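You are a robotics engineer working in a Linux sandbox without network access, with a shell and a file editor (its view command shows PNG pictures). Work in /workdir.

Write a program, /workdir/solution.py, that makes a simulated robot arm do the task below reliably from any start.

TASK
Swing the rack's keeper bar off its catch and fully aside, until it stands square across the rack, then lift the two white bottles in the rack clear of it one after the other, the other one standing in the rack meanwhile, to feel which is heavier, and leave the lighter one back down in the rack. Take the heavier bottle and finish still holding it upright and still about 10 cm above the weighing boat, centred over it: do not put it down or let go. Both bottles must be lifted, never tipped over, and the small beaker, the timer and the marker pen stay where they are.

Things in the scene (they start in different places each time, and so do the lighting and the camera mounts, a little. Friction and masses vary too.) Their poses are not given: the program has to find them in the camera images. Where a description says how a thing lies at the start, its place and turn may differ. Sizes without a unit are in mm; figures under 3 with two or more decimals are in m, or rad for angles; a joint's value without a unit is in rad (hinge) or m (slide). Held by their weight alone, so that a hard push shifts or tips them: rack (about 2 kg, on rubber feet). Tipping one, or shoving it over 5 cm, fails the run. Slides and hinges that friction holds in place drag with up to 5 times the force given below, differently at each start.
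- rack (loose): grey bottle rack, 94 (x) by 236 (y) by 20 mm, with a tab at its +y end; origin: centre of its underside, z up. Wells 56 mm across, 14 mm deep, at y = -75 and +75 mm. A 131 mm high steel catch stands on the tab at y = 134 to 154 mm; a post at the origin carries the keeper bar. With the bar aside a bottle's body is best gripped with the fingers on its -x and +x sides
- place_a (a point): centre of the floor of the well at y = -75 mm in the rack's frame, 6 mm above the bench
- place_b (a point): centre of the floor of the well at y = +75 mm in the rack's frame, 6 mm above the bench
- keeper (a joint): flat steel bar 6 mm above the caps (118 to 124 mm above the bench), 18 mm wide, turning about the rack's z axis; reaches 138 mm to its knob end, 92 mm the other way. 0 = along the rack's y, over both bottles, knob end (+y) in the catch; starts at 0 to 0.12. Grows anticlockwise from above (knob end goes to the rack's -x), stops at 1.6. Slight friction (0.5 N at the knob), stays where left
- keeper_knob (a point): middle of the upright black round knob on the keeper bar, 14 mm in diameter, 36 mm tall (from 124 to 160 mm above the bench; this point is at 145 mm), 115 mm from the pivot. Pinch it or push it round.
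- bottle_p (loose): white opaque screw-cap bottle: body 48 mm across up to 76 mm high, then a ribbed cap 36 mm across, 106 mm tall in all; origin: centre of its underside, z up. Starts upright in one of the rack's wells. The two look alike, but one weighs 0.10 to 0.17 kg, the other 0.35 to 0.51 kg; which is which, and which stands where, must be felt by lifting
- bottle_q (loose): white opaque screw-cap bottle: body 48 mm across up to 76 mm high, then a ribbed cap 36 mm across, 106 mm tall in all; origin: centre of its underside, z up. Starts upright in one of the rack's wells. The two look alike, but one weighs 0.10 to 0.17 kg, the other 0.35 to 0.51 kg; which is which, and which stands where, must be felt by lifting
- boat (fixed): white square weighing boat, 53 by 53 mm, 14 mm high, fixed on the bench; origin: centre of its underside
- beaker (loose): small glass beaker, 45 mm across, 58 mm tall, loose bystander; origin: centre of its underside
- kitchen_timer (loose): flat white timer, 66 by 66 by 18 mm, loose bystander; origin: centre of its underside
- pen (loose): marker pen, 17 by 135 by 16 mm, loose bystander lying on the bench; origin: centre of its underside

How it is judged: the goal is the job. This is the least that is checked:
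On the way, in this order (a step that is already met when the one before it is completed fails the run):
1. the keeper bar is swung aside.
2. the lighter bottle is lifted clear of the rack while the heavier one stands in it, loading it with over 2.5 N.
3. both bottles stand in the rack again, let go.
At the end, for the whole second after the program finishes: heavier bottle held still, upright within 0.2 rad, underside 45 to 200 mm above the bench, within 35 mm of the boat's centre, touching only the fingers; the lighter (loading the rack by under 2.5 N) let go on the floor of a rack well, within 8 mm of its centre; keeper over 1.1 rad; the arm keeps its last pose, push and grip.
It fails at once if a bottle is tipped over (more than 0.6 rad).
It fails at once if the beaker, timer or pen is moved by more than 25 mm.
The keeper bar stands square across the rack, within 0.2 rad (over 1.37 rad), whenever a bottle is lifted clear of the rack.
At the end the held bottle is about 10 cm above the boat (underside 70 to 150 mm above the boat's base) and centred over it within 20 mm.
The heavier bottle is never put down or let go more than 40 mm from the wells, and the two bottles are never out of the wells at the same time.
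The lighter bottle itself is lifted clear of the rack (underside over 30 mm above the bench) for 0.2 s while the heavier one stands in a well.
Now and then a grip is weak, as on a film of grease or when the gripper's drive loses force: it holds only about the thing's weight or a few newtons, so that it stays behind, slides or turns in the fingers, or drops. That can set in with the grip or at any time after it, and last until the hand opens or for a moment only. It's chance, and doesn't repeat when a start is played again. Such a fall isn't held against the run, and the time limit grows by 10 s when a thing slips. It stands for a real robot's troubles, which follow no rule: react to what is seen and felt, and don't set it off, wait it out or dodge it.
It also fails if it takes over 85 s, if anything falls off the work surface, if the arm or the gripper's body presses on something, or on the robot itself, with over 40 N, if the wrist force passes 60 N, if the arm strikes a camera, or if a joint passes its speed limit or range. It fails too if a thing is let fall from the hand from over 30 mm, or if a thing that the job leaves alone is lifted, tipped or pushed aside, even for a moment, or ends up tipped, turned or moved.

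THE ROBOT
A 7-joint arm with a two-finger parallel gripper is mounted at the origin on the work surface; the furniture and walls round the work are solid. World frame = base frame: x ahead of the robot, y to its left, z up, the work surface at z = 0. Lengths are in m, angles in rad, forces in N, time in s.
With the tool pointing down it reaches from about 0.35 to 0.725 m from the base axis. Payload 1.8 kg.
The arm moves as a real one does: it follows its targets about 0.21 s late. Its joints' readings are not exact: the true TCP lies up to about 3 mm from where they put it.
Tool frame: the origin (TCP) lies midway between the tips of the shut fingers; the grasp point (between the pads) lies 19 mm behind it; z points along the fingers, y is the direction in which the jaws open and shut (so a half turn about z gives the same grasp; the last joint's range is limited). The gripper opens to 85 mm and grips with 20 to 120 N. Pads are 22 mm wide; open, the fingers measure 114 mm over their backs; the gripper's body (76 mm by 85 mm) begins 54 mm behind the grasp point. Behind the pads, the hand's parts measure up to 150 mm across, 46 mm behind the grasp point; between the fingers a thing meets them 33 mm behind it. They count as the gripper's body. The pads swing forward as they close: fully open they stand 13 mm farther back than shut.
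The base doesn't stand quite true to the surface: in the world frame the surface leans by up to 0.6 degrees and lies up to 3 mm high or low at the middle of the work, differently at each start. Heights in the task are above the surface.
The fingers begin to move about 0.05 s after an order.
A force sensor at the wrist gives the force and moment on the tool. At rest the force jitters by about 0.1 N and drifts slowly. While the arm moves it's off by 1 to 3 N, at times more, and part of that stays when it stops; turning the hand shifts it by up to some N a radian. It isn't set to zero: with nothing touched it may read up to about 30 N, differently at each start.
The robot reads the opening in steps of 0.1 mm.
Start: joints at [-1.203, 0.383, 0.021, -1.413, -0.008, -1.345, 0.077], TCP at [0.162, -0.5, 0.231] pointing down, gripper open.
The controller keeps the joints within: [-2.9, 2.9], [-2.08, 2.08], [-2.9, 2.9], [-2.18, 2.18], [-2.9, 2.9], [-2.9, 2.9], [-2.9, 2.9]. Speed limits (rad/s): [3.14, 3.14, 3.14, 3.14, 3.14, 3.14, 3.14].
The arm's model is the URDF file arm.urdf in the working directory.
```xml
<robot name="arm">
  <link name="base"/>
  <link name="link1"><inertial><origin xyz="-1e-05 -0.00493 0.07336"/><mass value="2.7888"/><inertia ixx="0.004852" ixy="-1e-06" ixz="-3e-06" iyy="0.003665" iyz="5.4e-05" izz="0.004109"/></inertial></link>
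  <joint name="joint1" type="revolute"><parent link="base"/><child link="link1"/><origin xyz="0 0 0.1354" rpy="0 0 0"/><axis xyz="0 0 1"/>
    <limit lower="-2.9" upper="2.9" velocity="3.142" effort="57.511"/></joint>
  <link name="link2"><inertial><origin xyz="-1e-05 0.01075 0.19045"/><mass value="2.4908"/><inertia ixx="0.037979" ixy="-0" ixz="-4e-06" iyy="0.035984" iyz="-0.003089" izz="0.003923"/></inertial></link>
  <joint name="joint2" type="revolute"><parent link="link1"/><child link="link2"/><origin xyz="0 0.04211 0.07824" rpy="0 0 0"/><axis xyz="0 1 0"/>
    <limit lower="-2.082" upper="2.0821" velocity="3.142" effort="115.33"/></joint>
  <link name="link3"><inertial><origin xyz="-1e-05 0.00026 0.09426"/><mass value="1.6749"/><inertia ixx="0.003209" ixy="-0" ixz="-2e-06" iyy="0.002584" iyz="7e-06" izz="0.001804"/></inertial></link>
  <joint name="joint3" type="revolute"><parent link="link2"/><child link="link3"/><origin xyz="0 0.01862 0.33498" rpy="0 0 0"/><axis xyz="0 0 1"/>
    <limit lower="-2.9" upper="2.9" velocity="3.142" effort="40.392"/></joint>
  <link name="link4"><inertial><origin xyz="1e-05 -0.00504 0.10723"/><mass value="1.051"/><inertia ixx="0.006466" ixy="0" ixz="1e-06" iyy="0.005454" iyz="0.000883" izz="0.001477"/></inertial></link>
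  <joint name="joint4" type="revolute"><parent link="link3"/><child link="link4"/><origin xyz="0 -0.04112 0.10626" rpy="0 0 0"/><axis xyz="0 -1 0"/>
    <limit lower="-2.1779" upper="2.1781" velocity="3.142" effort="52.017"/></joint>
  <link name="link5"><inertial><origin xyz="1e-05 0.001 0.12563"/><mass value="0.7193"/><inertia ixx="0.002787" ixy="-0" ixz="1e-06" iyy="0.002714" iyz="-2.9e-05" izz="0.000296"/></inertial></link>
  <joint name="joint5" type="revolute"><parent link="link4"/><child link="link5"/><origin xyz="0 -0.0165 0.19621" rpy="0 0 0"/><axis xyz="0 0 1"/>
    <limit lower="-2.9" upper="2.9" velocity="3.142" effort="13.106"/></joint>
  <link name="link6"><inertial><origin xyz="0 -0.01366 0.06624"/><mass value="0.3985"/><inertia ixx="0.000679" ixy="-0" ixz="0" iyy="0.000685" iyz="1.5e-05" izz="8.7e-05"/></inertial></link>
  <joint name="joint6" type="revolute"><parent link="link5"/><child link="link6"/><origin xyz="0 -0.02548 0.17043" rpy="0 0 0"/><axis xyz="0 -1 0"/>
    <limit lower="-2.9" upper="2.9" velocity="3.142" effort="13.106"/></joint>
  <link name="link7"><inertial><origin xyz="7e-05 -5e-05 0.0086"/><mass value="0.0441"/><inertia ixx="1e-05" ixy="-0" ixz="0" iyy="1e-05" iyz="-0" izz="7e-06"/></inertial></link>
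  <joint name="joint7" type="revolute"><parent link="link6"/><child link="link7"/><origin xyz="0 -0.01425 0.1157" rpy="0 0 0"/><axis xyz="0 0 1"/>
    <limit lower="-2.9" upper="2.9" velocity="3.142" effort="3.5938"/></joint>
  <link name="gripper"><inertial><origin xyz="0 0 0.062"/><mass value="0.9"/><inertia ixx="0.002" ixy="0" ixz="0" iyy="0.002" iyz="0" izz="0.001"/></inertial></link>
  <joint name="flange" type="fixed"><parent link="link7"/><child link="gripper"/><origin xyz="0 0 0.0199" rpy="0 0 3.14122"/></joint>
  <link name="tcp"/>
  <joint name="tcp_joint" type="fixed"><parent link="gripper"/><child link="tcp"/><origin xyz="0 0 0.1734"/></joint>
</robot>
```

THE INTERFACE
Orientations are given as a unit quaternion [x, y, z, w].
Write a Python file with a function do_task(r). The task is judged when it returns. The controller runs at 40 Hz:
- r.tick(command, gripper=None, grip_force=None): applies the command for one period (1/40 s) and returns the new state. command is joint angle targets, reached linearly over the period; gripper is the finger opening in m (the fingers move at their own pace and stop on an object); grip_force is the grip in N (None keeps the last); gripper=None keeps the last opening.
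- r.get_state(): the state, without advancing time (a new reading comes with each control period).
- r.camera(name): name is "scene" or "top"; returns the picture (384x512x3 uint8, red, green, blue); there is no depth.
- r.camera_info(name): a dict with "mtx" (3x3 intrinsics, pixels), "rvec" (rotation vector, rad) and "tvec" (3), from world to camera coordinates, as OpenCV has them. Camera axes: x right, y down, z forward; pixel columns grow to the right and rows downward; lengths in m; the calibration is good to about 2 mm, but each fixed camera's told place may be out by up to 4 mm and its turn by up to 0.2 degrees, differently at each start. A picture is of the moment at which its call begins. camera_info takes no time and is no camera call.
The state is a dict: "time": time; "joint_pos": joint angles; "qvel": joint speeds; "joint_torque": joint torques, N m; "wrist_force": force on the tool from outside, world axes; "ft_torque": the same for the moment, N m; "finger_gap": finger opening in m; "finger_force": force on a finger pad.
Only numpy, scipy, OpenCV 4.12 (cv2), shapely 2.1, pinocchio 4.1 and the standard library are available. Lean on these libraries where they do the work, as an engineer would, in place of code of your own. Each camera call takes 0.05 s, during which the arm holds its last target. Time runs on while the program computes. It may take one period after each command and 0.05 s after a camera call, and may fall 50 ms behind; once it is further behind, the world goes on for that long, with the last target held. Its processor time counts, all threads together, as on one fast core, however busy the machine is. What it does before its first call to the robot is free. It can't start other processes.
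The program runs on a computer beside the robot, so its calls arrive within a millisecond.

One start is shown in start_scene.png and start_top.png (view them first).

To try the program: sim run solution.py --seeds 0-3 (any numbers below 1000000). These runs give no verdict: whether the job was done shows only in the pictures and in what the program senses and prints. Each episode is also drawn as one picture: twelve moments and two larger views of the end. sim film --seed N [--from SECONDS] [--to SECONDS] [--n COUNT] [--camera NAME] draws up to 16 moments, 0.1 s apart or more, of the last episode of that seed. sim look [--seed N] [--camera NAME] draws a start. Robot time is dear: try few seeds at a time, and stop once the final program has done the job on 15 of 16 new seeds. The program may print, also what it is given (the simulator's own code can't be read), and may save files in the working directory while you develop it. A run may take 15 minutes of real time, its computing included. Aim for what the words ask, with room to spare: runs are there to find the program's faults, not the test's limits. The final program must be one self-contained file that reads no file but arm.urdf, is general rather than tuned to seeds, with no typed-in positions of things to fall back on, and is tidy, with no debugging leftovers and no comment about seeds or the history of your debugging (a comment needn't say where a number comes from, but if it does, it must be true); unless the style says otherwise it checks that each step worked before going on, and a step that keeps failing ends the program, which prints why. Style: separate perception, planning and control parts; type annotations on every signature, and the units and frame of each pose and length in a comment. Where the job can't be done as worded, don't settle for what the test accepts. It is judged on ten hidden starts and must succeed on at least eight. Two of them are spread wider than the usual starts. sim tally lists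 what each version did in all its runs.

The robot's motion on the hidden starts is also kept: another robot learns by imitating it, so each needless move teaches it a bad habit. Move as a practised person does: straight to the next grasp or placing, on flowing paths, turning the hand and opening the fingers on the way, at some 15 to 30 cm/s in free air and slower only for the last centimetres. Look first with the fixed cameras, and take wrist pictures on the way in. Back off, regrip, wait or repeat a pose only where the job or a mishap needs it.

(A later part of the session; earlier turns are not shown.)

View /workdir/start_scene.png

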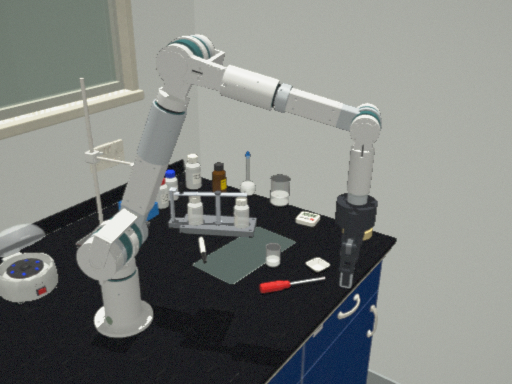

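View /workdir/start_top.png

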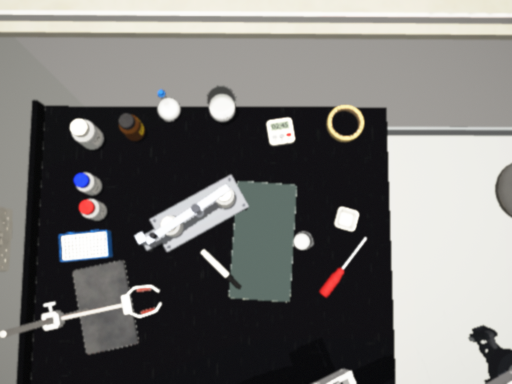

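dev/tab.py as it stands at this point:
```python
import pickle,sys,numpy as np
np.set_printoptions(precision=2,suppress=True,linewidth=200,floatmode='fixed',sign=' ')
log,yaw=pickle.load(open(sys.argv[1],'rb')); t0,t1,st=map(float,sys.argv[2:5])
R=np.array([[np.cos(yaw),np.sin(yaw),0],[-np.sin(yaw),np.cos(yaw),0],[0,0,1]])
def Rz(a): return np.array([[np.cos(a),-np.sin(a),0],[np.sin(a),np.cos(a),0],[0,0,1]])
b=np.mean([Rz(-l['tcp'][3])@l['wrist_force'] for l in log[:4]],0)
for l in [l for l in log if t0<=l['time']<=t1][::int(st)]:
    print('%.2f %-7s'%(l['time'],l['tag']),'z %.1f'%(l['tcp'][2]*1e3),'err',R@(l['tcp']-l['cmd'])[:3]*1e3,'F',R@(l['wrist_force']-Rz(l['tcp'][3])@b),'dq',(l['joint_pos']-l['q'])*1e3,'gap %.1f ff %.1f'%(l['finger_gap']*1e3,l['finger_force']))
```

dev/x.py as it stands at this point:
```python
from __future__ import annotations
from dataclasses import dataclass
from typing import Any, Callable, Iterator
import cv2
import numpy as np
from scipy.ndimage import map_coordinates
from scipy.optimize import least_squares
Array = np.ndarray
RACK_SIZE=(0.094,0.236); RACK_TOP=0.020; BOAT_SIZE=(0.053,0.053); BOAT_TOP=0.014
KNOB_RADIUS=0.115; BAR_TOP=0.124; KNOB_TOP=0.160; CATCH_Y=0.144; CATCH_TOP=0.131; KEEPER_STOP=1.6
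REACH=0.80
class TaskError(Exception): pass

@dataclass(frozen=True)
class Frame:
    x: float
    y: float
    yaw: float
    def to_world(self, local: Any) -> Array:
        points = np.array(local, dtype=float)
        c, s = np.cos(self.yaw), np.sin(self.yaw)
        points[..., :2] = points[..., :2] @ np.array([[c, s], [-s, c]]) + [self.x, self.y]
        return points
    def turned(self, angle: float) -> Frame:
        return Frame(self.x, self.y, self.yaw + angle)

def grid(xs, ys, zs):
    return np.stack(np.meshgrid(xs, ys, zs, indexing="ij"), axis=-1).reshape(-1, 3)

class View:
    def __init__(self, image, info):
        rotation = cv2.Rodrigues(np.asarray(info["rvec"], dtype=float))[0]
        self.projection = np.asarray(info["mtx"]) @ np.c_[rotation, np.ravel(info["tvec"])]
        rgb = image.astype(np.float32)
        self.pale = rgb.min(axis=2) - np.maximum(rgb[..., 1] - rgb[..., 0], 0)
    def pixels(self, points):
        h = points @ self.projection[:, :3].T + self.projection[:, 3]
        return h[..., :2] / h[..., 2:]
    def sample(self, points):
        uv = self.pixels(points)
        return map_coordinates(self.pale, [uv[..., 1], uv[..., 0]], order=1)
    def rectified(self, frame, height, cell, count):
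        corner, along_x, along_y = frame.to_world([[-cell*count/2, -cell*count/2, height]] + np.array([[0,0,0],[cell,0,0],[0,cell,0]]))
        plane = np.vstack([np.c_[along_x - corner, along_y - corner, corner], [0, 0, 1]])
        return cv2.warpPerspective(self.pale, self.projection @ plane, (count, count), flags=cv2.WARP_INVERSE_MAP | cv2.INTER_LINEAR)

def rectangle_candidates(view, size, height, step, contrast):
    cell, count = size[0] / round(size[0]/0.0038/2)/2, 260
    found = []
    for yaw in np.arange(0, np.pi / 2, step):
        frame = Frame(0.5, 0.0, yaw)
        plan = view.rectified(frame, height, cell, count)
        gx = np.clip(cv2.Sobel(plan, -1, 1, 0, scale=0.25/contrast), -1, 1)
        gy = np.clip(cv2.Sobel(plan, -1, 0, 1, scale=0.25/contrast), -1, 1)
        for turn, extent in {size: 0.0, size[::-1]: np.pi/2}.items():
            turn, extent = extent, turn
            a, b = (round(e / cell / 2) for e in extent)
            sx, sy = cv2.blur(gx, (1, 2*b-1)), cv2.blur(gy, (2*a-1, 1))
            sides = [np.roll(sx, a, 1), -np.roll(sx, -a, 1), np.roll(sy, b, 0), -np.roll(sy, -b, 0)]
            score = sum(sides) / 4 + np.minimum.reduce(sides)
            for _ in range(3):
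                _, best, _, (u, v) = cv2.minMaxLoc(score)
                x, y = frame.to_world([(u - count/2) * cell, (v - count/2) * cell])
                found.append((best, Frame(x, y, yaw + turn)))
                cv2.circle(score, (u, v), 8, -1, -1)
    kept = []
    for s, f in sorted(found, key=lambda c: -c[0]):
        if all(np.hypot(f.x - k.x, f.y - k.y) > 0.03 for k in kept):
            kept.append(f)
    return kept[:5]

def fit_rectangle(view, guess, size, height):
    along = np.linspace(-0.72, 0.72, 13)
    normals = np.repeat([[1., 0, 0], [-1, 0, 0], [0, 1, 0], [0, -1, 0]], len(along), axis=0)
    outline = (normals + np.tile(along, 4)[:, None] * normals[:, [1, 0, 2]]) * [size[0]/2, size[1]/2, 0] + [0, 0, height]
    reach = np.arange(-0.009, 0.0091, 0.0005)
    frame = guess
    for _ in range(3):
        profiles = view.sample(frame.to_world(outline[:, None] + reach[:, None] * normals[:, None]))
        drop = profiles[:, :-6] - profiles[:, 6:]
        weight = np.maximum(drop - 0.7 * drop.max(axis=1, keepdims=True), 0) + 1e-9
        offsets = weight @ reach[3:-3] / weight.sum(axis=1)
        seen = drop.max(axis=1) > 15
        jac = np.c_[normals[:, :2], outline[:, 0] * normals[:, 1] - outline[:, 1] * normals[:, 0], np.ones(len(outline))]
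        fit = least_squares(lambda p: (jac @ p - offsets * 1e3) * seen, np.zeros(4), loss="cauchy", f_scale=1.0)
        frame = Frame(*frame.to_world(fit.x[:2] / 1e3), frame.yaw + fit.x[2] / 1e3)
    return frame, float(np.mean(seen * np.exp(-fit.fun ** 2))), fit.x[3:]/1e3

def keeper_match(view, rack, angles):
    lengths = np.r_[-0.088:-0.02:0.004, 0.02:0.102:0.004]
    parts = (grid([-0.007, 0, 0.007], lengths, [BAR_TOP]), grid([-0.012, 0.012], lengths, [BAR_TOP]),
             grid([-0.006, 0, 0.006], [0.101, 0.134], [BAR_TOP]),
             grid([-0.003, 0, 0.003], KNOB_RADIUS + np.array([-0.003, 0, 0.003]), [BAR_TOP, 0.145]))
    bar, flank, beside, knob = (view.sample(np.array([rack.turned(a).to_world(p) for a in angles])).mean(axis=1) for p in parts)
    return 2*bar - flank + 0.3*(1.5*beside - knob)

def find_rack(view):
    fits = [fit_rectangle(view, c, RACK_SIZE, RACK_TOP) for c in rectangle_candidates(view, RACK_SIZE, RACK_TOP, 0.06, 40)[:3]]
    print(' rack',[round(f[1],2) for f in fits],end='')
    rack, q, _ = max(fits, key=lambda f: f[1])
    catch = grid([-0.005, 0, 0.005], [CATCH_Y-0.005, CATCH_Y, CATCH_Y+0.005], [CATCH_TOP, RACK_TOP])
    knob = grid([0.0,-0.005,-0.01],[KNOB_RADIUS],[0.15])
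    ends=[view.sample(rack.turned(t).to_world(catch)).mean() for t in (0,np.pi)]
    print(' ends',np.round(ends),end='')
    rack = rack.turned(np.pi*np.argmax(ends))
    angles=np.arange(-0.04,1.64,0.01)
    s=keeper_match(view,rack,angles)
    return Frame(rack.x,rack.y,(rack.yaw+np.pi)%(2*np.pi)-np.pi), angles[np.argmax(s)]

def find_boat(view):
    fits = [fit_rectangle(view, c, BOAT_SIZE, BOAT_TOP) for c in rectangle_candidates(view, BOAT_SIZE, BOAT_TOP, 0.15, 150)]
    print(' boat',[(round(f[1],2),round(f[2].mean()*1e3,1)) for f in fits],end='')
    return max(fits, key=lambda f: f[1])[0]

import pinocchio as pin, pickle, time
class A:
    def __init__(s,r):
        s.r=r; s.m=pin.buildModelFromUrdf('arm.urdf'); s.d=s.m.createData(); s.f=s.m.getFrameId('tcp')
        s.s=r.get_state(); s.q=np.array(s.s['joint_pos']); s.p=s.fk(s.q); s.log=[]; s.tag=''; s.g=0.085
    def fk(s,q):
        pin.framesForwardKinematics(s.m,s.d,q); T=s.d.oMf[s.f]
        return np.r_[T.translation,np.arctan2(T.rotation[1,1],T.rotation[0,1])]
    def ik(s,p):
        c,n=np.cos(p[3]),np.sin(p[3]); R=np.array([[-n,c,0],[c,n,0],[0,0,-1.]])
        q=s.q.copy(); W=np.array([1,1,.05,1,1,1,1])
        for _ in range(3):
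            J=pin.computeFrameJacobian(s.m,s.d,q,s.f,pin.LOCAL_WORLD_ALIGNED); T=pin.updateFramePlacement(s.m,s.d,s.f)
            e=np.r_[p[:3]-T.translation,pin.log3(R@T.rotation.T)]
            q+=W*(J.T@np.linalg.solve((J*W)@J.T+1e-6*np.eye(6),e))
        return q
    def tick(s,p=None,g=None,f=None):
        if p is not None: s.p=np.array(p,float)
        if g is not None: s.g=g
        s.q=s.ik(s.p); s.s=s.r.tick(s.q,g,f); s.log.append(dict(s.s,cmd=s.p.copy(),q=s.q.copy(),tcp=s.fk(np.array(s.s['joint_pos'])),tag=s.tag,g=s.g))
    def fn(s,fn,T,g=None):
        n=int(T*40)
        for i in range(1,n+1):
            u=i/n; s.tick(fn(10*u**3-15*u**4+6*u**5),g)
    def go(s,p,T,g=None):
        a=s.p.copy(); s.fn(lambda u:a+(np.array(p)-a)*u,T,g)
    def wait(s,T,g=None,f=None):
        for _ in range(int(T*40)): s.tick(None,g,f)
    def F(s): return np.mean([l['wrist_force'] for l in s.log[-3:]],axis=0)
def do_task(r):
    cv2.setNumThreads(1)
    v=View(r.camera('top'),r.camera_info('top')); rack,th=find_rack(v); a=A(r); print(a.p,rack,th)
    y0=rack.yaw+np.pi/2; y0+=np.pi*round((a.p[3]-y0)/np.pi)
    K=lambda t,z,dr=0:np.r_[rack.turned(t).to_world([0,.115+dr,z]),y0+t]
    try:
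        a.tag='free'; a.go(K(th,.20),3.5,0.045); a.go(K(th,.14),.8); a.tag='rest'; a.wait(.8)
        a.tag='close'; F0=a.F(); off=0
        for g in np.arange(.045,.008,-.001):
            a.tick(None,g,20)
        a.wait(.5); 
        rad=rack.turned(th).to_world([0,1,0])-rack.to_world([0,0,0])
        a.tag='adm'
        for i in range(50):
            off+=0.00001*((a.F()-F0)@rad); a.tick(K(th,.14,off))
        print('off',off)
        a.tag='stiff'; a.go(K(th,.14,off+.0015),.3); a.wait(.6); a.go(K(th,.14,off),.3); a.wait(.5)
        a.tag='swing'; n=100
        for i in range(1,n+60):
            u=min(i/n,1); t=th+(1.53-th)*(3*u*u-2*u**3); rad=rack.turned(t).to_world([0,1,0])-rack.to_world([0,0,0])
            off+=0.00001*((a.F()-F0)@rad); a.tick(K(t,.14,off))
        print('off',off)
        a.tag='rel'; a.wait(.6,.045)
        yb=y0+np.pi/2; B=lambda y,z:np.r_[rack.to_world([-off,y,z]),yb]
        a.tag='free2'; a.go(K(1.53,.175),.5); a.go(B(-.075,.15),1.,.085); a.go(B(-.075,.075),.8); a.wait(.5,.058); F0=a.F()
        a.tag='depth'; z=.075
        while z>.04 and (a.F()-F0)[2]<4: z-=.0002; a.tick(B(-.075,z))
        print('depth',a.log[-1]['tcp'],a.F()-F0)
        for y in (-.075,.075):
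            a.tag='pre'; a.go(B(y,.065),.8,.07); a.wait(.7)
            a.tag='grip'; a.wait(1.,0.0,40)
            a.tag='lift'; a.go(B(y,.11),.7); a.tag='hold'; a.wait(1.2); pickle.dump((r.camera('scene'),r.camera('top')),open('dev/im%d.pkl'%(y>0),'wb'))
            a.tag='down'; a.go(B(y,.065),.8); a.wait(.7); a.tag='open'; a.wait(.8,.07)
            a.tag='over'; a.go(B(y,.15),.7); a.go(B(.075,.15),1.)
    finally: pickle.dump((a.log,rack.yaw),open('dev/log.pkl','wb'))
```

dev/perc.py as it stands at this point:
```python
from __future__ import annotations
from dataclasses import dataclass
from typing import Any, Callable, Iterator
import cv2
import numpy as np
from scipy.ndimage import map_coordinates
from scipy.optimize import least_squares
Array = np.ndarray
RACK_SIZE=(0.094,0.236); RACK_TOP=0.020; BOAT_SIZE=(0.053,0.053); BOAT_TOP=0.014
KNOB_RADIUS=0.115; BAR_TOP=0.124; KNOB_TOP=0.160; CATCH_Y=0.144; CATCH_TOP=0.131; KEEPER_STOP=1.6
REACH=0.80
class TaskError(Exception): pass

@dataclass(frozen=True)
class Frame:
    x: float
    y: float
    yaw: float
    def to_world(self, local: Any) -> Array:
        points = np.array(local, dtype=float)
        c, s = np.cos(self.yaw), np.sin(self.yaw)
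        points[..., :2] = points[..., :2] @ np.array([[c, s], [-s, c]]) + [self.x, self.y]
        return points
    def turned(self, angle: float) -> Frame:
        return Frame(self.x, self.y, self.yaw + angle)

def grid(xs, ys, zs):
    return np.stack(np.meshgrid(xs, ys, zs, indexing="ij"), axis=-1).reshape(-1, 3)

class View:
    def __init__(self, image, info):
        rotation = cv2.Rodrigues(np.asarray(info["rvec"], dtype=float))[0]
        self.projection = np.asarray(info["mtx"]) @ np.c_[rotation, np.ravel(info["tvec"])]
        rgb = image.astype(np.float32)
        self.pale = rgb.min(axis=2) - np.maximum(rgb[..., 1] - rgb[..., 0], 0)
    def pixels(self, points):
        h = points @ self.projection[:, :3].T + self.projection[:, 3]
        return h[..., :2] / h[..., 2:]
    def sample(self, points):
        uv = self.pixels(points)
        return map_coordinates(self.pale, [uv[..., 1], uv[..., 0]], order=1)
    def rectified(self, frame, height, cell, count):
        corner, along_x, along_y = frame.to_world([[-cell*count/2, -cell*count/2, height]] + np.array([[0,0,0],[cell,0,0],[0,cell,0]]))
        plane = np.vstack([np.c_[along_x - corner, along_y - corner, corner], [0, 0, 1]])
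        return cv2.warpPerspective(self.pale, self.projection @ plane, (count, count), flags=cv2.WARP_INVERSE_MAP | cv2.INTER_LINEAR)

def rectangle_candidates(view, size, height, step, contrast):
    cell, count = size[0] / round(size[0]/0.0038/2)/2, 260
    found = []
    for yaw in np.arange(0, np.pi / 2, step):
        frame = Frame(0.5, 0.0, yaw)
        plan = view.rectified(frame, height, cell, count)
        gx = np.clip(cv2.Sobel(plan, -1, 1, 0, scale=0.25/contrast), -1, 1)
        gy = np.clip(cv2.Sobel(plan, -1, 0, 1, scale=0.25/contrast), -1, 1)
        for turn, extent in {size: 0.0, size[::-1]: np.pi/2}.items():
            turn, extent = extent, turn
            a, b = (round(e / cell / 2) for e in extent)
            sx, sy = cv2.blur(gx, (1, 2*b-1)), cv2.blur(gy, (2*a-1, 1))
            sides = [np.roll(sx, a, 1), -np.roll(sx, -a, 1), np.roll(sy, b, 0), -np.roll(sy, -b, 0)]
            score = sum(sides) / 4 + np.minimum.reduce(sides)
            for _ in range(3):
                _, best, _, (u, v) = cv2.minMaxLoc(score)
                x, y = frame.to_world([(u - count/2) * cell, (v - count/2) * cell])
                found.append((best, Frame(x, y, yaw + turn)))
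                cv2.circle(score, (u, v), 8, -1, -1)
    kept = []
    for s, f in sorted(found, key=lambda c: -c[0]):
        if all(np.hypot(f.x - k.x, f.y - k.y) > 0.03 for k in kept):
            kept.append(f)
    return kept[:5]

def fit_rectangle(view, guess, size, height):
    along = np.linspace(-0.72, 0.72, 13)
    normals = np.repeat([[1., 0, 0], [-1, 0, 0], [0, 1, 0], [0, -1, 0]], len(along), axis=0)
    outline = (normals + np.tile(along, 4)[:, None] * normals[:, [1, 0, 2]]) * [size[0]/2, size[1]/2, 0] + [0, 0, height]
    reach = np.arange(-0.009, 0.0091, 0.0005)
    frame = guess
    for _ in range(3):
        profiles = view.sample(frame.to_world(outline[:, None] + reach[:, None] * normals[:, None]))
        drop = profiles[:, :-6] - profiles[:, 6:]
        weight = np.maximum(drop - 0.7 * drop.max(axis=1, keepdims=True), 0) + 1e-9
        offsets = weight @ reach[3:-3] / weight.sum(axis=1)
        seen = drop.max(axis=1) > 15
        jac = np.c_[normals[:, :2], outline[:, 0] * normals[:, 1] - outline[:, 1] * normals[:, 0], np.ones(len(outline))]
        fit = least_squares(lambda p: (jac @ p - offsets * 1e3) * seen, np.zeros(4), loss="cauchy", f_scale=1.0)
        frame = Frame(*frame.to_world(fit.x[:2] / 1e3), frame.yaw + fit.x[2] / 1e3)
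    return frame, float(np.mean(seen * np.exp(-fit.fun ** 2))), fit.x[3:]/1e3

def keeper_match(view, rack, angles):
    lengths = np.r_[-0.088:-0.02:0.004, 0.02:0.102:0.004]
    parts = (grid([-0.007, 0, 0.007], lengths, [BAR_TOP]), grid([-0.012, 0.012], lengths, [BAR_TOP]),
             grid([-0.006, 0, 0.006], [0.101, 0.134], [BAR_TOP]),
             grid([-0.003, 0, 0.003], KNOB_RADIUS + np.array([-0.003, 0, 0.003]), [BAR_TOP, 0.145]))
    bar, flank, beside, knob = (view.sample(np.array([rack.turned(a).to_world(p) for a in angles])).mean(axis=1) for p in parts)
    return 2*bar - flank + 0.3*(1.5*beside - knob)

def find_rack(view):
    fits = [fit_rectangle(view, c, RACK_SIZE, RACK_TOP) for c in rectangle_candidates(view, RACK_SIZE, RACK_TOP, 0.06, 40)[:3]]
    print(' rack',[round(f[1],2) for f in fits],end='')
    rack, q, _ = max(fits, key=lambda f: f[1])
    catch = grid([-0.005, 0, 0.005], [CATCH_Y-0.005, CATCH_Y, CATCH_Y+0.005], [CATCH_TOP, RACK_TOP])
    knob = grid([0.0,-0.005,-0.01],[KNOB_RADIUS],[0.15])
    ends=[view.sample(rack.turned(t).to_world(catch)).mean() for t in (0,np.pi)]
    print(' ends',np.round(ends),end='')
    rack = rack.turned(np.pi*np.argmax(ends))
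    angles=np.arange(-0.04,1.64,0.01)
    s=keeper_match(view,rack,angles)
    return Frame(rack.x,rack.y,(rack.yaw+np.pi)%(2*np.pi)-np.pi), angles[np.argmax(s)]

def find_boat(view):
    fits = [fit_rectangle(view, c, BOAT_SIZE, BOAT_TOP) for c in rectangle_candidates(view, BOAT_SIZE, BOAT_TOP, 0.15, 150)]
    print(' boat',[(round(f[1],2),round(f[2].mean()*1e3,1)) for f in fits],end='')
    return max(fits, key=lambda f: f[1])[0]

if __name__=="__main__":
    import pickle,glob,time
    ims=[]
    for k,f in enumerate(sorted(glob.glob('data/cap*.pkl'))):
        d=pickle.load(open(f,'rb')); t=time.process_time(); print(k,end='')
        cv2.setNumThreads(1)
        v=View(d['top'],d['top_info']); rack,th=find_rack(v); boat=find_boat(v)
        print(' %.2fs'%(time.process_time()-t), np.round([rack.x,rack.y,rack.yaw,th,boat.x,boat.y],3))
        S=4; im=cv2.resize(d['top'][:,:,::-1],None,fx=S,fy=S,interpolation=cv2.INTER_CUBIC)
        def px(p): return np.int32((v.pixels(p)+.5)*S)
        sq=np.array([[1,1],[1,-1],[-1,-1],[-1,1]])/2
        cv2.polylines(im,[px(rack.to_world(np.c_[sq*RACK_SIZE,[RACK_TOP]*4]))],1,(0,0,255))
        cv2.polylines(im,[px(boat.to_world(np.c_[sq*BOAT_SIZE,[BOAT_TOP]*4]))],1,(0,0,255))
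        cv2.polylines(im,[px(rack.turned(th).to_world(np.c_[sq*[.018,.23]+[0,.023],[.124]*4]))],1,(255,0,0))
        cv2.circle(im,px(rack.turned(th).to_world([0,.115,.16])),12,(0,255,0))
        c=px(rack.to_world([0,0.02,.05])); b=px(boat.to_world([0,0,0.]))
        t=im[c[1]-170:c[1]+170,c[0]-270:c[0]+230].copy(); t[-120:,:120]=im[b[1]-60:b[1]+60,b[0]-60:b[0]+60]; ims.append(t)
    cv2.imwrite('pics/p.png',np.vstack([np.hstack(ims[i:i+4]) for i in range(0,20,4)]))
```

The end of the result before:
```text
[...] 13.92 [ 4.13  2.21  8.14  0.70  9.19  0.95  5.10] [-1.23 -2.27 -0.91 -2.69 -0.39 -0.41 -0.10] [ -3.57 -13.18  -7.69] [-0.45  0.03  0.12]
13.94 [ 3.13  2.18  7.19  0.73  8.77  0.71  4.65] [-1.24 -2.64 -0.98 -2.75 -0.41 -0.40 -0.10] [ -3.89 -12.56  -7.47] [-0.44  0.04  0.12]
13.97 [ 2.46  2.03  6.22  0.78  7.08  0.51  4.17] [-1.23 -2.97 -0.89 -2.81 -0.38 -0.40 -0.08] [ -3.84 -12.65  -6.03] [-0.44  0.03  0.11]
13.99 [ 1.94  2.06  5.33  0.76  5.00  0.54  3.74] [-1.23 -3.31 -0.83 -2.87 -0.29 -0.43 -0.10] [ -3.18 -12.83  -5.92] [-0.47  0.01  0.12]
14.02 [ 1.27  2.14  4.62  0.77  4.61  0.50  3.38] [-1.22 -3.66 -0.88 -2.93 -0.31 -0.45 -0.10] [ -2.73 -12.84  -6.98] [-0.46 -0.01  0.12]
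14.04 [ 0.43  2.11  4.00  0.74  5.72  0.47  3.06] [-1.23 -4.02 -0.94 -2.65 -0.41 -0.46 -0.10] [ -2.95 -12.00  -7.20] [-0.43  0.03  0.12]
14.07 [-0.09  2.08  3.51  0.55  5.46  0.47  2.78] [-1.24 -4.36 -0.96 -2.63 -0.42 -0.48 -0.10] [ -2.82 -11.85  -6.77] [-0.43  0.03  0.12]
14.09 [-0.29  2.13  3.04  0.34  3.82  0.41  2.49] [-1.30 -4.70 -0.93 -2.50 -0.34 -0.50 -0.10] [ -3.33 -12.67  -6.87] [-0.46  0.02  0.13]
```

```bash
cd /workdir; cat > dev/e2.py <<'E'
def do_task(r):
    cv2.setNumThreads(1)
    v=View(r.camera('top'),r.camera_info('top')); rack,th=find_rack(v); a=A(r); print(a.p,rack,th)
    y0=rack.yaw; y0+=np.pi*round((a.p[3]-y0)/np.pi)
    K=lambda t,z,dr=0:np.r_[rack.turned(t).to_world([0,.115+dr,z]),y0+t]
    try:
        a.tag='free'; a.go(K(th,.19),3.5,0.045); a.go(K(th,.139),.7); a.tag='rest'; a.wait(.4)
        a.tag='close'; a.wait(.4,.016,20)
        a.tag='swing'; a.fn(lambda u:K(th+(1.56-th)*u,.139),2.); a.wait(.6)
        a.tag='pinch'; a.wait(.4,.0138); a.wait(.3,0.0)
        a.tag='rel'; a.wait(.2,.035)
        B=lambda y,z:np.r_[rack.to_world([0,y,z]),y0]
        a.tag='free2'; a.go(K(1.56,.175),.5); a.go(B(.075,.15),1.3,.085); a.go(B(.075,.058),.8)
        for y in (.075,):
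            a.tag='pre'; a.wait(.5)
            a.tag='grip'
            for g in np.arange(.085,.04,-.002): a.tick(None,g,60)
            a.wait(.4,0.0)
            a.tag='lift'; a.go(B(y,.10),.7); a.tag='hold'; a.wait(1.); pickle.dump((r.camera('scene'),r.camera('top')),open('dev/im%d.pkl'%(y>0),'wb'))
            a.tag='down'; a.go(B(y,.062),.6); a.go(B(y,.054),.8);a.wait(.7); a.tag='open'; a.wait(.5,.07)
            for z in (.052,.048,.044,.040):
                a.tag='z%d'%(z*1e3); a.go(B(y,z),.3); a.wait(.4); a.wait(.5,0.);a.wait(.3,.06)
    finally: pickle.dump((a.log,rack.yaw),open('dev/log.pkl','wb'))
E
(sed '/^if __name__/,$d' dev/perc.py; cat dev/ctl.py dev/e2.py) > dev/x.py; sim run dev/x.py --seeds 0; python dev/plot.py dev/log.pkl 3;  python dev/tab.py dev/log.pkl 4.5 8.8 3; python dev/tab.py dev/log.pkl 12 12.9 1
python - <<'E'
import pickle,glob,cv2,numpy as np
d=pickle.load(open(sorted(glob.glob('data/cap*.pkl'))[0],'rb'))
cv2.imwrite('pics/a.png',np.hstack([cv2.resize(d[c][:,:,::-1],None,fx=2,fy=2) for c in ('top','scene')]))
E
```

View /workdir/pics/plot.png

```bash
cd /workdir; sim film --seed 0 --from 5 --to 19 --n 6 --camera scene
```

```text
seed 0: ran (24.43 s, 0.11 s of it while the program computed)
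  peaks (forces smoothed over 0.04 s; joint_speed as a share of its limit): {'wrist_N': 15.13, 'joint_speed': 0.73}
  printed:
     rack [0.84, 0.17, 0.16] ends [223.  17.][ 0.16780618 -0.49537665  0.22934492 -2.81973477] Frame(x=np.float64(0.5926386703100768), y=np.float64(0.12127382191787488), yaw=np.float64(0.1635452560189612)) 0.07
seed 0 drawn, picture: /workdir/pics/film_22_0.png
1 run
4.51 rest    z 141.3 err [-0.09  0.67  2.27] F [ 0.57 -0.22 -0.32] dq [ 0.66 -1.42  0.64  4.14  0.07 -5.96 -0.06] gap 45.0 ff 0.0
4.58 rest    z 140.2 err [-0.08  0.79  1.16] F [ 0.58  0.03 -0.14] dq [ 0.68 -0.73  0.67  2.14  0.19 -2.87 -0.02] gap 45.0 ff 0.0
4.66 rest    z 139.7 err [ 0.02  0.61  0.69] F [ 0.29 -0.25  0.12] dq [ 0.64 -0.48  0.63  1.16 -0.41 -1.36 -0.01] gap 45.0 ff 0.0
4.73 rest    z 139.4 err [-0.05  0.83  0.40] F [ 0.34 -0.10  0.11] dq [ 0.67 -0.34  0.66  0.65  0.20 -0.62  0.05] gap 45.0 ff 0.0
4.81 close   z 139.3 err [-0.03  0.65  0.25] F [ 0.01 -0.24 -0.06] dq [ 0.66 -0.23  0.61  0.36 -0.30 -0.30  0.01] gap 45.0 ff 0.0
4.88 close   z 139.2 err [-0.05  0.70  0.18] F [ 0.19 -0.02 -0.03] dq [ 0.65 -0.20  0.63  0.22 -0.13 -0.12  0.01] gap 35.4 ff 0.0
4.96 close   z 139.1 err [-0.26  0.77  0.09] F [ 0.19  0.21  0.14] dq [ 0.66 -0.10  0.66  0.18  0.25 -0.61 -0.04] gap 24.2 ff 0.1
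5.03 close   z 138.9 err [-0.81  0.88 -0.07] F [ 0.05  0.11  0.61] dq [ 0.76 -0.10  0.75 -0.20  0.79 -1.69  0.03] gap 16.2 ff 0.4
5.11 close   z 138.9 err [-0.88  0.86 -0.09] F [-0.51 -0.07  0.03] dq [ 0.65 -0.10  0.64 -0.24  1.21 -1.79  0.03] gap 16.0 ff 0.4
5.18 swing   z 138.9 err [-0.88  0.84 -0.09] F [-0.20  0.00 -0.29] dq [ 0.60 -0.11  0.65 -0.26  1.24 -1.76  0.08] gap 16.0 ff 0.3
5.26 swing   z 138.9 err [-0.68  0.87 -0.11] F [-0.36 -0.06  0.07] dq [ 0.47  0.34  0.66  0.51  1.40 -2.08  1.69] gap 16.0 ff 0.3
5.33 swing   z 138.9 err [ 0.10  0.93 -0.13] F [-0.41  0.02  0.20] dq [ 0.24  2.16  0.58  3.67  1.61 -3.45  8.35] gap 16.0 ff 0.3
5.41 swing   z 138.7 err [ 1.85  0.95 -0.30] F [-0.32  0.61  0.26] dq [-0.02  5.99  0.34  9.86  1.16 -5.60 21.63] gap 16.0 ff 0.2
5.48 swing   z 137.9 err [ 4.67  0.33 -1.14] F [ 0.26 -0.42  0.07] dq [-0.43 12.56 -0.11 18.61 -1.71 -8.06 39.86] gap 16.0 ff 0.0
5.56 swing   z 136.2 err [ 7.92  0.76 -2.83] F [ 0.61  0.04  0.12] dq [ -1.00  21.48  -0.63  29.33  -1.11 -10.18  63.25] gap 16.0 ff 0.0
5.63 swing   z 135.9 err [11.84  1.63 -3.12] F [ 0.92  1.00 -1.04] dq [ -0.67  29.13  -1.22  41.63  -1.40 -12.71  89.24] gap 16.0 ff 0.5
5.71 swing   z 136.1 err [15.19  2.93 -2.90] F [ 1.79 -0.40 -0.33] dq [  0.15  36.38  -2.09  54.59  -0.12 -17.82 116.47] gap 16.0 ff 0.6
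5.78 swing   z 136.2 err [18.38  4.70 -2.81] F [ 1.26 -0.04 -0.26] dq [  2.10  43.64  -3.01  66.91   0.59 -22.60 139.38] gap 16.0 ff 0.6
5.86 swing   z 136.4 err [21.29  6.87 -2.56] F [ 0.99  0.67 -0.65] dq [  5.53  50.09  -4.15  77.84   0.36 -26.68 170.43] gap 16.0 ff 0.6
5.93 swing   z 136.6 err [23.47  9.75 -2.41] F [ 1.85  1.74  0.32] dq [  9.66  55.42  -4.80  86.47   1.12 -29.84 200.19] gap 16.0 ff 0.6
6.01 swing   z 136.7 err [24.83 13.14 -2.30] F [ 0.35  2.37  0.07] dq [ 14.91  59.18  -4.99  92.08   1.68 -31.65 227.68] gap 16.0 ff 0.6
6.08 swing   z 136.8 err [25.30 16.71 -2.17] F [-0.37  2.67 -1.12] dq [ 21.04  61.01  -5.07  94.38   2.31 -32.06 251.73] gap 16.0 ff 0.7
6.16 swing   z 137.0 err [24.83 20.14 -2.02] F [-2.12  1.83  0.05] dq [ 27.63  60.72  -5.02  93.16   2.89 -31.08 271.25] gap 16.0 ff 0.7
6.23 swing   z 137.1 err [23.43 23.15 -1.86] F [-3.28  0.97 -0.05] dq [ 34.22  58.28  -4.98  88.53   3.55 -28.86 285.40] gap 16.0 ff 0.7
6.31 swing   z 137.3 err [21.26 25.48 -1.72] F [-4.19  0.39 -0.49] dq [ 40.19  53.91  -4.87  80.92   4.09 -25.67 293.10] gap 16.0 ff 0.7
6.38 swing   z 137.4 err [18.51 26.90 -1.62] F [-3.42  0.44 -0.21] dq [ 44.91  48.02  -4.74  71.03   4.52 -21.79 293.76] gap 16.0 ff 0.7
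6.46 swing   z 137.5 err [15.42 27.30 -1.54] F [-3.93  0.30 -0.95] dq [ 47.90  41.09  -4.67  59.74   4.91 -17.59 286.89] gap 16.0 ff 0.7
6.53 swing   z 137.5 err [12.27 26.69 -1.52] F [-5.94 -0.84  0.06] dq [ 48.76  33.85  -4.54  48.08   5.20 -13.41 272.44] gap 16.0 ff 0.7
6.61 swing   z 137.5 err [ 8.97 25.08 -1.50] F [-5.07 -0.25 -0.68] dq [ 47.43  26.76  -4.38  36.90   5.48 -10.60 250.99] gap 16.0 ff 0.7
6.68 swing   z 137.5 err [ 5.57 22.06 -1.51] F [-2.73 -1.56  0.16] dq [ 44.00  20.45  -4.35  26.86   4.28 -10.05 223.37] gap 16.0 ff 0.6
6.76 swing   z 137.5 err [ 3.07 18.74 -1.54] F [-5.28 -1.75 -0.13] dq [ 38.80  15.15  -4.37  18.49   3.92  -8.44 190.91] gap 16.0 ff 0.6
6.83 swing   z 137.4 err [ 1.44 15.56 -1.57] F [-4.52 -2.29 -0.22] dq [ 32.65  10.98  -4.06  12.05   4.19  -6.20 155.31] gap 16.0 ff 0.6
6.91 swing   z 137.4 err [ 0.28 11.98 -1.63] F [-5.84 -1.29  0.18] dq [ 25.80   8.02  -3.79   7.30   3.82  -4.64 118.55] gap 16.0 ff 0.6
6.98 swing   z 137.4 err [-0.44  8.52 -1.64] F [-4.92 -2.12 -0.41] dq [18.92  5.96 -3.50  4.10  3.49 -3.51 82.88] gap 16.0 ff 0.6
7.06 swing   z 137.4 err [-0.82  5.41 -1.64] F [-5.23 -2.48 -0.41] dq [12.63  4.64 -3.23  2.06  3.16 -2.70 50.65] gap 16.0 ff 0.5
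7.13 swing   z 137.3 err [-1.04  2.92 -1.66] F [-5.27 -2.13 -0.20] dq [ 7.48  3.86 -2.99  0.80  2.97 -2.15 24.67] gap 16.0 ff 0.5
7.21 swing   z 137.4 err [-1.09  1.48 -1.59] F [-5.02 -2.35 -1.02] dq [ 4.01  3.19 -2.47  0.06  3.06 -1.66 10.14] gap 16.0 ff 0.5
7.28 swing   z 137.7 err [-0.90  1.07 -1.26] F [-4.48 -2.43 -1.10] dq [ 2.18  2.33 -1.68 -0.11  3.36 -1.15  2.78] gap 16.0 ff 0.5
7.36 swing   z 138.1 err [-0.69  0.87 -0.87] F [-4.75 -2.74 -1.09] dq [ 1.27  1.51 -1.00 -0.15  2.99 -0.84 -0.36] gap 16.0 ff 0.5
7.43 swing   z 138.4 err [-0.51  0.58 -0.58] F [-4.91 -2.62 -1.02] dq [ 0.75  0.96 -0.63 -0.14  2.13 -0.66 -1.54] gap 16.0 ff 0.5
7.51 swing   z 138.6 err [-0.40  0.46 -0.39] F [-4.93 -2.40 -1.26] dq [ 0.52  0.58 -0.39 -0.17  1.63 -0.49 -1.68] gap 16.0 ff 0.5
7.58 swing   z 138.8 err [-0.30  0.35 -0.24] F [-4.52 -2.64 -1.08] dq [ 0.33  0.31 -0.21 -0.15  1.20 -0.38 -1.71] gap 16.0 ff 0.5
7.66 swing   z 138.8 err [-0.27  0.25 -0.17] F [-4.71 -2.38 -1.11] dq [ 0.22  0.17 -0.12 -0.18  0.89 -0.33 -1.70] gap 16.0 ff 0.5
7.73 swing   z 138.9 err [-0.21  0.21 -0.13] F [-4.66 -2.35 -0.93] dq [ 0.13  0.10 -0.05 -0.16  0.71 -0.24 -1.70] gap 16.0 ff 0.5
7.81 pinch   z 138.9 err [-0.17  0.16 -0.06] F [-4.66 -2.58 -1.25] dq [ 0.12  0.00 -0.04 -0.14  0.54 -0.22 -1.69] gap 16.0 ff 0.5
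7.88 pinch   z 139.0 err [-0.21  0.16 -0.02] F [-5.03 -2.82 -0.57] dq [ 0.07 -0.12 -0.07 -0.15  0.73 -0.30 -1.40] gap 13.8 ff 2.3
7.96 pinch   z 139.0 err [-0.20  0.13 -0.03] F [-5.06 -2.52 -0.72] dq [ 0.06 -0.09 -0.07 -0.16  0.60 -0.31 -1.03] gap 13.8 ff 2.4
8.03 pinch   z 139.0 err [-0.20  0.15 -0.05] F [-5.20 -2.67 -0.80] dq [ 0.10 -0.05 -0.03 -0.16  0.52 -0.30 -0.82] gap 13.8 ff 2.4
8.11 pinch   z 139.0 err [-0.20  0.14 -0.03] F [-4.77 -2.53 -0.86] dq [ 0.08 -0.09 -0.02 -0.17  0.51 -0.30 -0.58] gap 13.8 ff 2.4
8.18 pinch   z 139.0 err [-0.21  0.13 -0.04] F [-4.93 -2.57 -0.71] dq [ 0.09 -0.06 -0.03 -0.19  0.48 -0.31 -0.44] gap 13.8 ff 2.4
8.26 pinch   z 139.0 err [-0.20  0.12  0.03] F [-4.97 -2.57 -0.20] dq [ 0.08 -0.20 -0.04 -0.16  0.46 -0.34 -0.44] gap 13.1 ff 22.1
8.33 pinch   z 139.0 err [-0.20  0.13  0.00] F [-5.37 -2.91 -0.25] dq [ 0.08 -0.16 -0.01 -0.18  0.47 -0.32 -0.46] gap 13.1 ff 22.1
8.41 pinch   z 139.0 err [-0.21  0.16  0.01] F [-5.59 -2.61 -0.14] dq [ 0.12 -0.17  0.01 -0.18  0.44 -0.34 -0.27] gap 13.1 ff 22.1
8.48 rel     z 139.0 err [-0.19  0.14  0.02] F [-5.57 -2.51 -0.03] dq [ 0.10 -0.19  0.00 -0.18  0.44 -0.29 -0.23] gap 13.1 ff 22.1
8.56 rel     z 139.3 err [ 0.87 -1.56  0.30] F [-4.53 -3.67  0.08] dq [ 0.10 -0.15  0.01  0.00 -6.37  1.50  0.26] gap 19.0 ff 0.0
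8.63 rel     z 139.5 err [ 2.52 -3.30  0.49] F [-4.50 -4.21 -0.95] dq [-3.20 -0.45 -0.22 -0.03 -7.38  6.49  0.27] gap 30.1 ff 0.0
8.71 free2   z 139.6 err [ 2.24 -4.88  0.29] F [-4.64 -4.59  0.41] dq [-4.99 -0.19 -0.32 -0.48 -9.57  5.79  0.29] gap 34.9 ff 0.0
8.78 free2   z 139.4 err [ 1.75 -4.72 -3.34] F [-4.14 -3.27 -0.65] dq [-6.04  3.64 -0.25 -5.66 -7.44 13.54  0.81] gap 35.0 ff 0.0
12.01 grip    z 58.1 err [ 0.02 -0.06  0.10] F [ 1.08 -0.27 -0.59] dq [-0.04 -0.09  0.02  0.14 -0.17 -0.27  0.29] gap 71.5 ff 0.0
12.03 grip    z 58.1 err [ 0.01 -0.06  0.09] F [ 0.97 -0.25 -0.39] dq [-0.01 -0.08 -0.01  0.10 -0.14 -0.22  0.23] gap 69.5 ff 0.0
12.06 grip    z 58.1 err [ 0.07 -0.07  0.08] F [ 1.28  0.19 -0.34] dq [-0.06 -0.05 -0.00  0.14 -0.15 -0.07  0.23] gap 67.5 ff 0.0
12.08 grip    z 58.1 err [ 0.09 -0.07  0.09] F [ 1.02 -0.05 -0.16] dq [-0.06 -0.07  0.01  0.12 -0.21 -0.02  0.22] gap 65.6 ff 0.0
12.11 grip    z 58.1 err [ 0.09 -0.06  0.09] F [ 1.16 -0.10 -0.28] dq [-0.06 -0.08  0.01  0.12 -0.18 -0.01  0.20] gap 63.6 ff 0.0
12.13 grip    z 58.1 err [ 0.07 -0.05  0.07] F [ 0.97  0.03 -0.53] dq [-0.03 -0.04  0.00  0.13 -0.15 -0.03  0.17] gap 61.6 ff 0.0
12.16 grip    z 58.1 err [ 0.07 -0.09  0.06] F [ 1.08  0.30 -0.37] dq [-0.08 -0.02  0.00  0.11 -0.20 -0.05  0.16] gap 59.6 ff 0.0
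12.18 grip    z 58.1 err [ 0.07 -0.08  0.07] F [ 1.19  0.16 -0.27] dq [-0.07 -0.04 -0.01  0.12 -0.17 -0.05  0.15] gap 57.6 ff 0.1
12.21 grip    z 58.1 err [-0.65 -0.04  0.07] F [-0.90 -0.75  0.23] dq [ 0.00 -0.25 -0.14 -0.21  0.74 -1.77  0.07] gap 55.6 ff 0.3
12.23 grip    z 58.0 err [-0.88  0.17 -0.05] F [-1.19  0.20  1.13] dq [ 0.01 -0.29 -0.25 -0.53  1.92 -1.74  0.08] gap 53.6 ff 0.6
12.26 grip    z 57.8 err [-0.68  0.20 -0.19] F [ 0.32  1.00 -0.27] dq [-0.02 -0.01 -0.07 -0.46  1.51 -1.12  0.15] gap 51.6 ff 0.0
12.28 grip    z 57.8 err [-0.65  0.09 -0.22] F [ 0.09  0.22 -0.49] dq [ 0.11  0.04 -0.08 -0.53  0.78 -1.06  0.11] gap 49.6 ff 0.0
12.31 grip    z 57.9 err [-0.70  0.05 -0.08] F [ 1.33  0.68  2.52] dq [-0.03 -0.16 -0.18 -0.45  1.27 -1.38  0.16] gap 47.7 ff 9.4
12.33 grip    z 58.2 err [-0.74  0.05  0.24] F [-1.18  0.69  4.03] dq [-0.06 -0.65 -0.24 -0.36  1.51 -1.85 -0.01] gap 46.4 ff 60.7
12.36 grip    z 58.2 err [-0.73  0.05  0.21] F [-1.88  0.63  7.47] dq [ 0.10 -0.41 -0.13 -0.07  0.94 -2.25  0.33] gap 46.4 ff 61.1
12.38 grip    z 58.2 err [-0.75  0.05  0.21] F [-1.65  0.64  4.13] dq [ 0.16 -0.56 -0.26 -0.34  1.07 -1.93  0.24] gap 46.4 ff 61.0
12.41 grip    z 58.2 err [-0.75  0.03  0.19] F [-2.30  0.88  7.01] dq [-0.04 -0.44 -0.23 -0.14  1.40 -2.14 -0.00] gap 46.4 ff 61.1
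12.43 grip    z 58.2 err [-0.75  0.07  0.21] F [-1.92  0.72  5.17] dq [ 0.05 -0.53 -0.28 -0.24  1.42 -2.01  0.02] gap 46.4 ff 61.0
12.46 grip    z 58.2 err [-0.72  0.06  0.21] F [-2.11  0.63  5.94] dq [ 0.16 -0.47 -0.19 -0.17  0.97 -2.08  0.27] gap 46.4 ff 61.1
12.48 grip    z 58.2 err [-0.73  0.05  0.21] F [-1.79  0.57  6.06] dq [ 0.08 -0.49 -0.22 -0.20  1.16 -2.05  0.20] gap 46.4 ff 61.1
12.51 grip    z 58.2 err [-0.74  0.07  0.21] F [-1.62  0.84  5.50] dq [ 0.02 -0.53 -0.26 -0.22  1.44 -2.01 -0.01] gap 46.4 ff 61.1
12.53 grip    z 58.2 err [-0.73  0.05  0.20] F [-1.70  0.83  6.19] dq [ 0.07 -0.48 -0.22 -0.20  1.17 -2.04  0.14] gap 46.4 ff 61.1
12.56 grip    z 58.2 err [-0.74  0.04  0.21] F [-1.81  0.44  5.63] dq [ 0.10 -0.50 -0.21 -0.22  1.04 -2.06  0.22] gap 46.4 ff 61.1
12.58 grip    z 58.2 err [-0.74  0.05  0.20] F [-1.63  0.58  5.91] dq [ 0.04 -0.48 -0.23 -0.20  1.26 -2.06  0.14] gap 46.4 ff 61.1
12.61 grip    z 58.2 err [-0.73  0.03  0.22] F [-1.72  0.48  5.87] dq [ 0.01 -0.51 -0.26 -0.20  1.32 -2.05  0.05] gap 46.4 ff 61.1
12.63 grip    z 58.2 err [-0.73  0.06  0.24] F [-1.83  0.65  6.18] dq [ 0.09 -0.53 -0.22 -0.19  1.14 -2.08  0.21] gap 46.4 ff 61.1
12.66 grip    z 58.2 err [-0.73  0.05  0.21] F [-1.38  0.62  6.25] dq [ 0.09 -0.50 -0.22 -0.20  1.13 -2.06  0.20] gap 46.4 ff 61.1
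12.68 grip    z 58.2 err [-0.74  0.03  0.20] F [-1.67  0.58  5.67] dq [ 0.03 -0.49 -0.25 -0.20  1.28 -2.07  0.11] gap 46.4 ff 61.1
12.71 grip    z 58.2 err [-0.75  0.04  0.20] F [-1.64  0.54  5.91] dq [ 0.05 -0.49 -0.24 -0.22  1.24 -2.06  0.15] gap 46.4 ff 61.0
12.73 grip    z 58.2 err [-0.74  0.05  0.22] F [-1.97  0.57  5.73] dq [ 0.11 -0.52 -0.22 -0.22  1.10 -2.06  0.22] gap 46.4 ff 61.1
12.76 lift    z 58.2 err [-0.74  0.07  0.18] F [-1.75  0.44  6.02] dq [ 0.08 -0.46 -0.22 -0.23  1.24 -2.00  0.18] gap 46.4 ff 61.1
12.78 lift    z 58.2 err [-0.72  0.05  0.08] F [-1.78  0.57  5.98] dq [ 0.05 -0.35 -0.23 -0.33  1.22 -1.72  0.13] gap 46.4 ff 61.0
12.81 lift    z 58.2 err [-0.74  0.04 -0.22] F [-1.33  0.95  5.85] dq [ 0.08 -0.01 -0.23 -0.65  1.07 -1.14  0.22] gap 46.4 ff 61.0
12.83 lift    z 58.2 err [-0.75  0.06 -0.78] F [-1.69  0.50  5.96] dq [ 0.08  0.61 -0.22 -1.20  1.05  0.00  0.32] gap 46.4 ff 61.1
12.86 lift    z 58.2 err [-0.73  0.07 -1.60] F [-1.77  0.54  5.65] dq [ 0.04  1.53 -0.23 -1.98  1.02  1.78  0.32] gap 46.4 ff 61.1
12.88 lift    z 58.2 err [-0.74  0.07 -2.70] F [-1.65  0.62  5.95] dq [ 0.05  2.74 -0.23 -3.11  0.83  4.11  0.46] gap 46.4 ff 61.0
```

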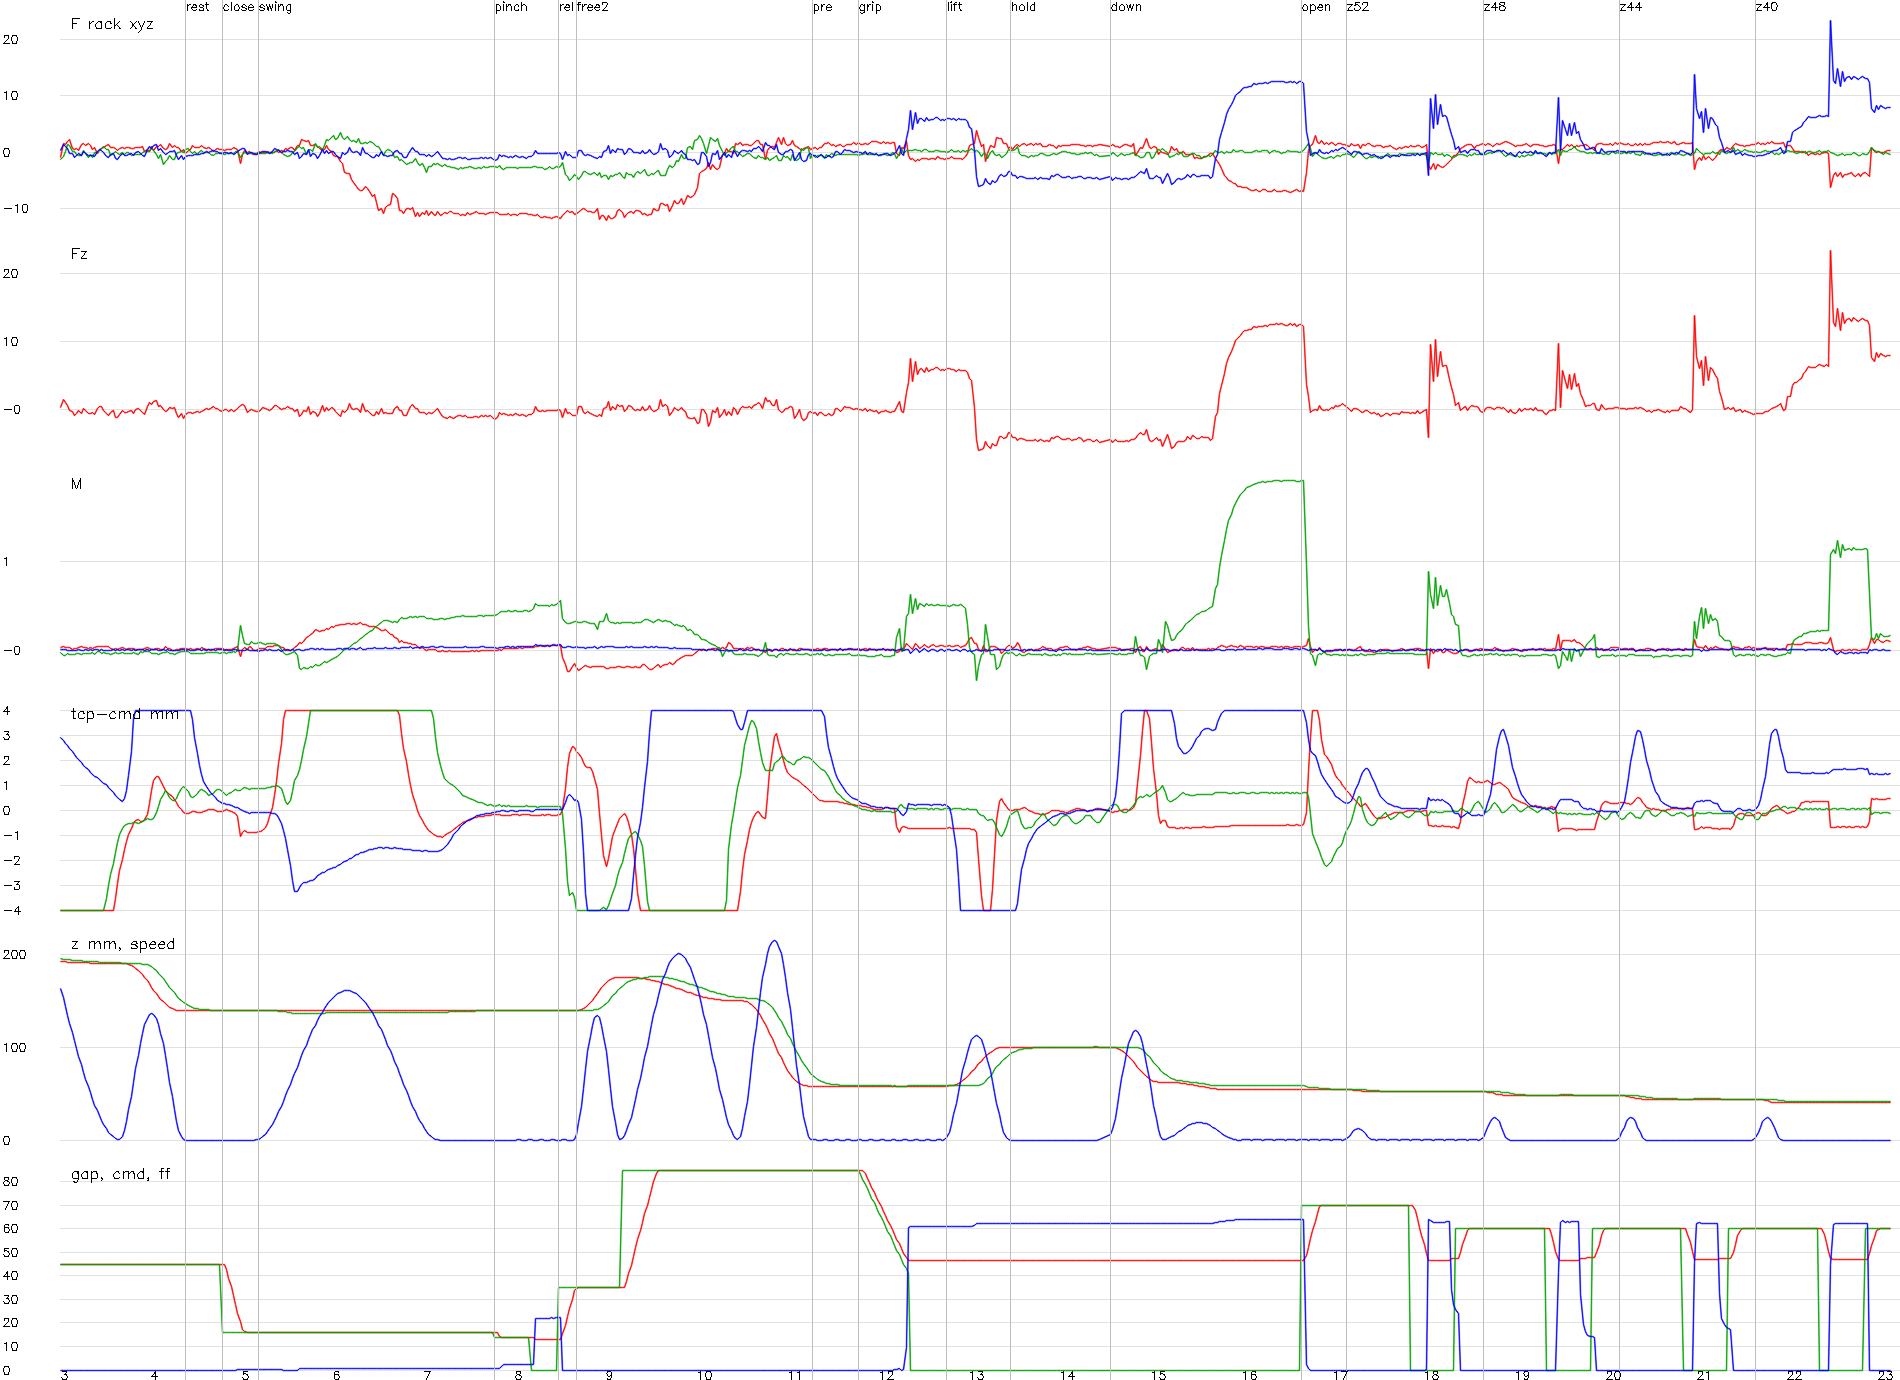

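```text
picture: /workdir/pics/part_0_0.png
```

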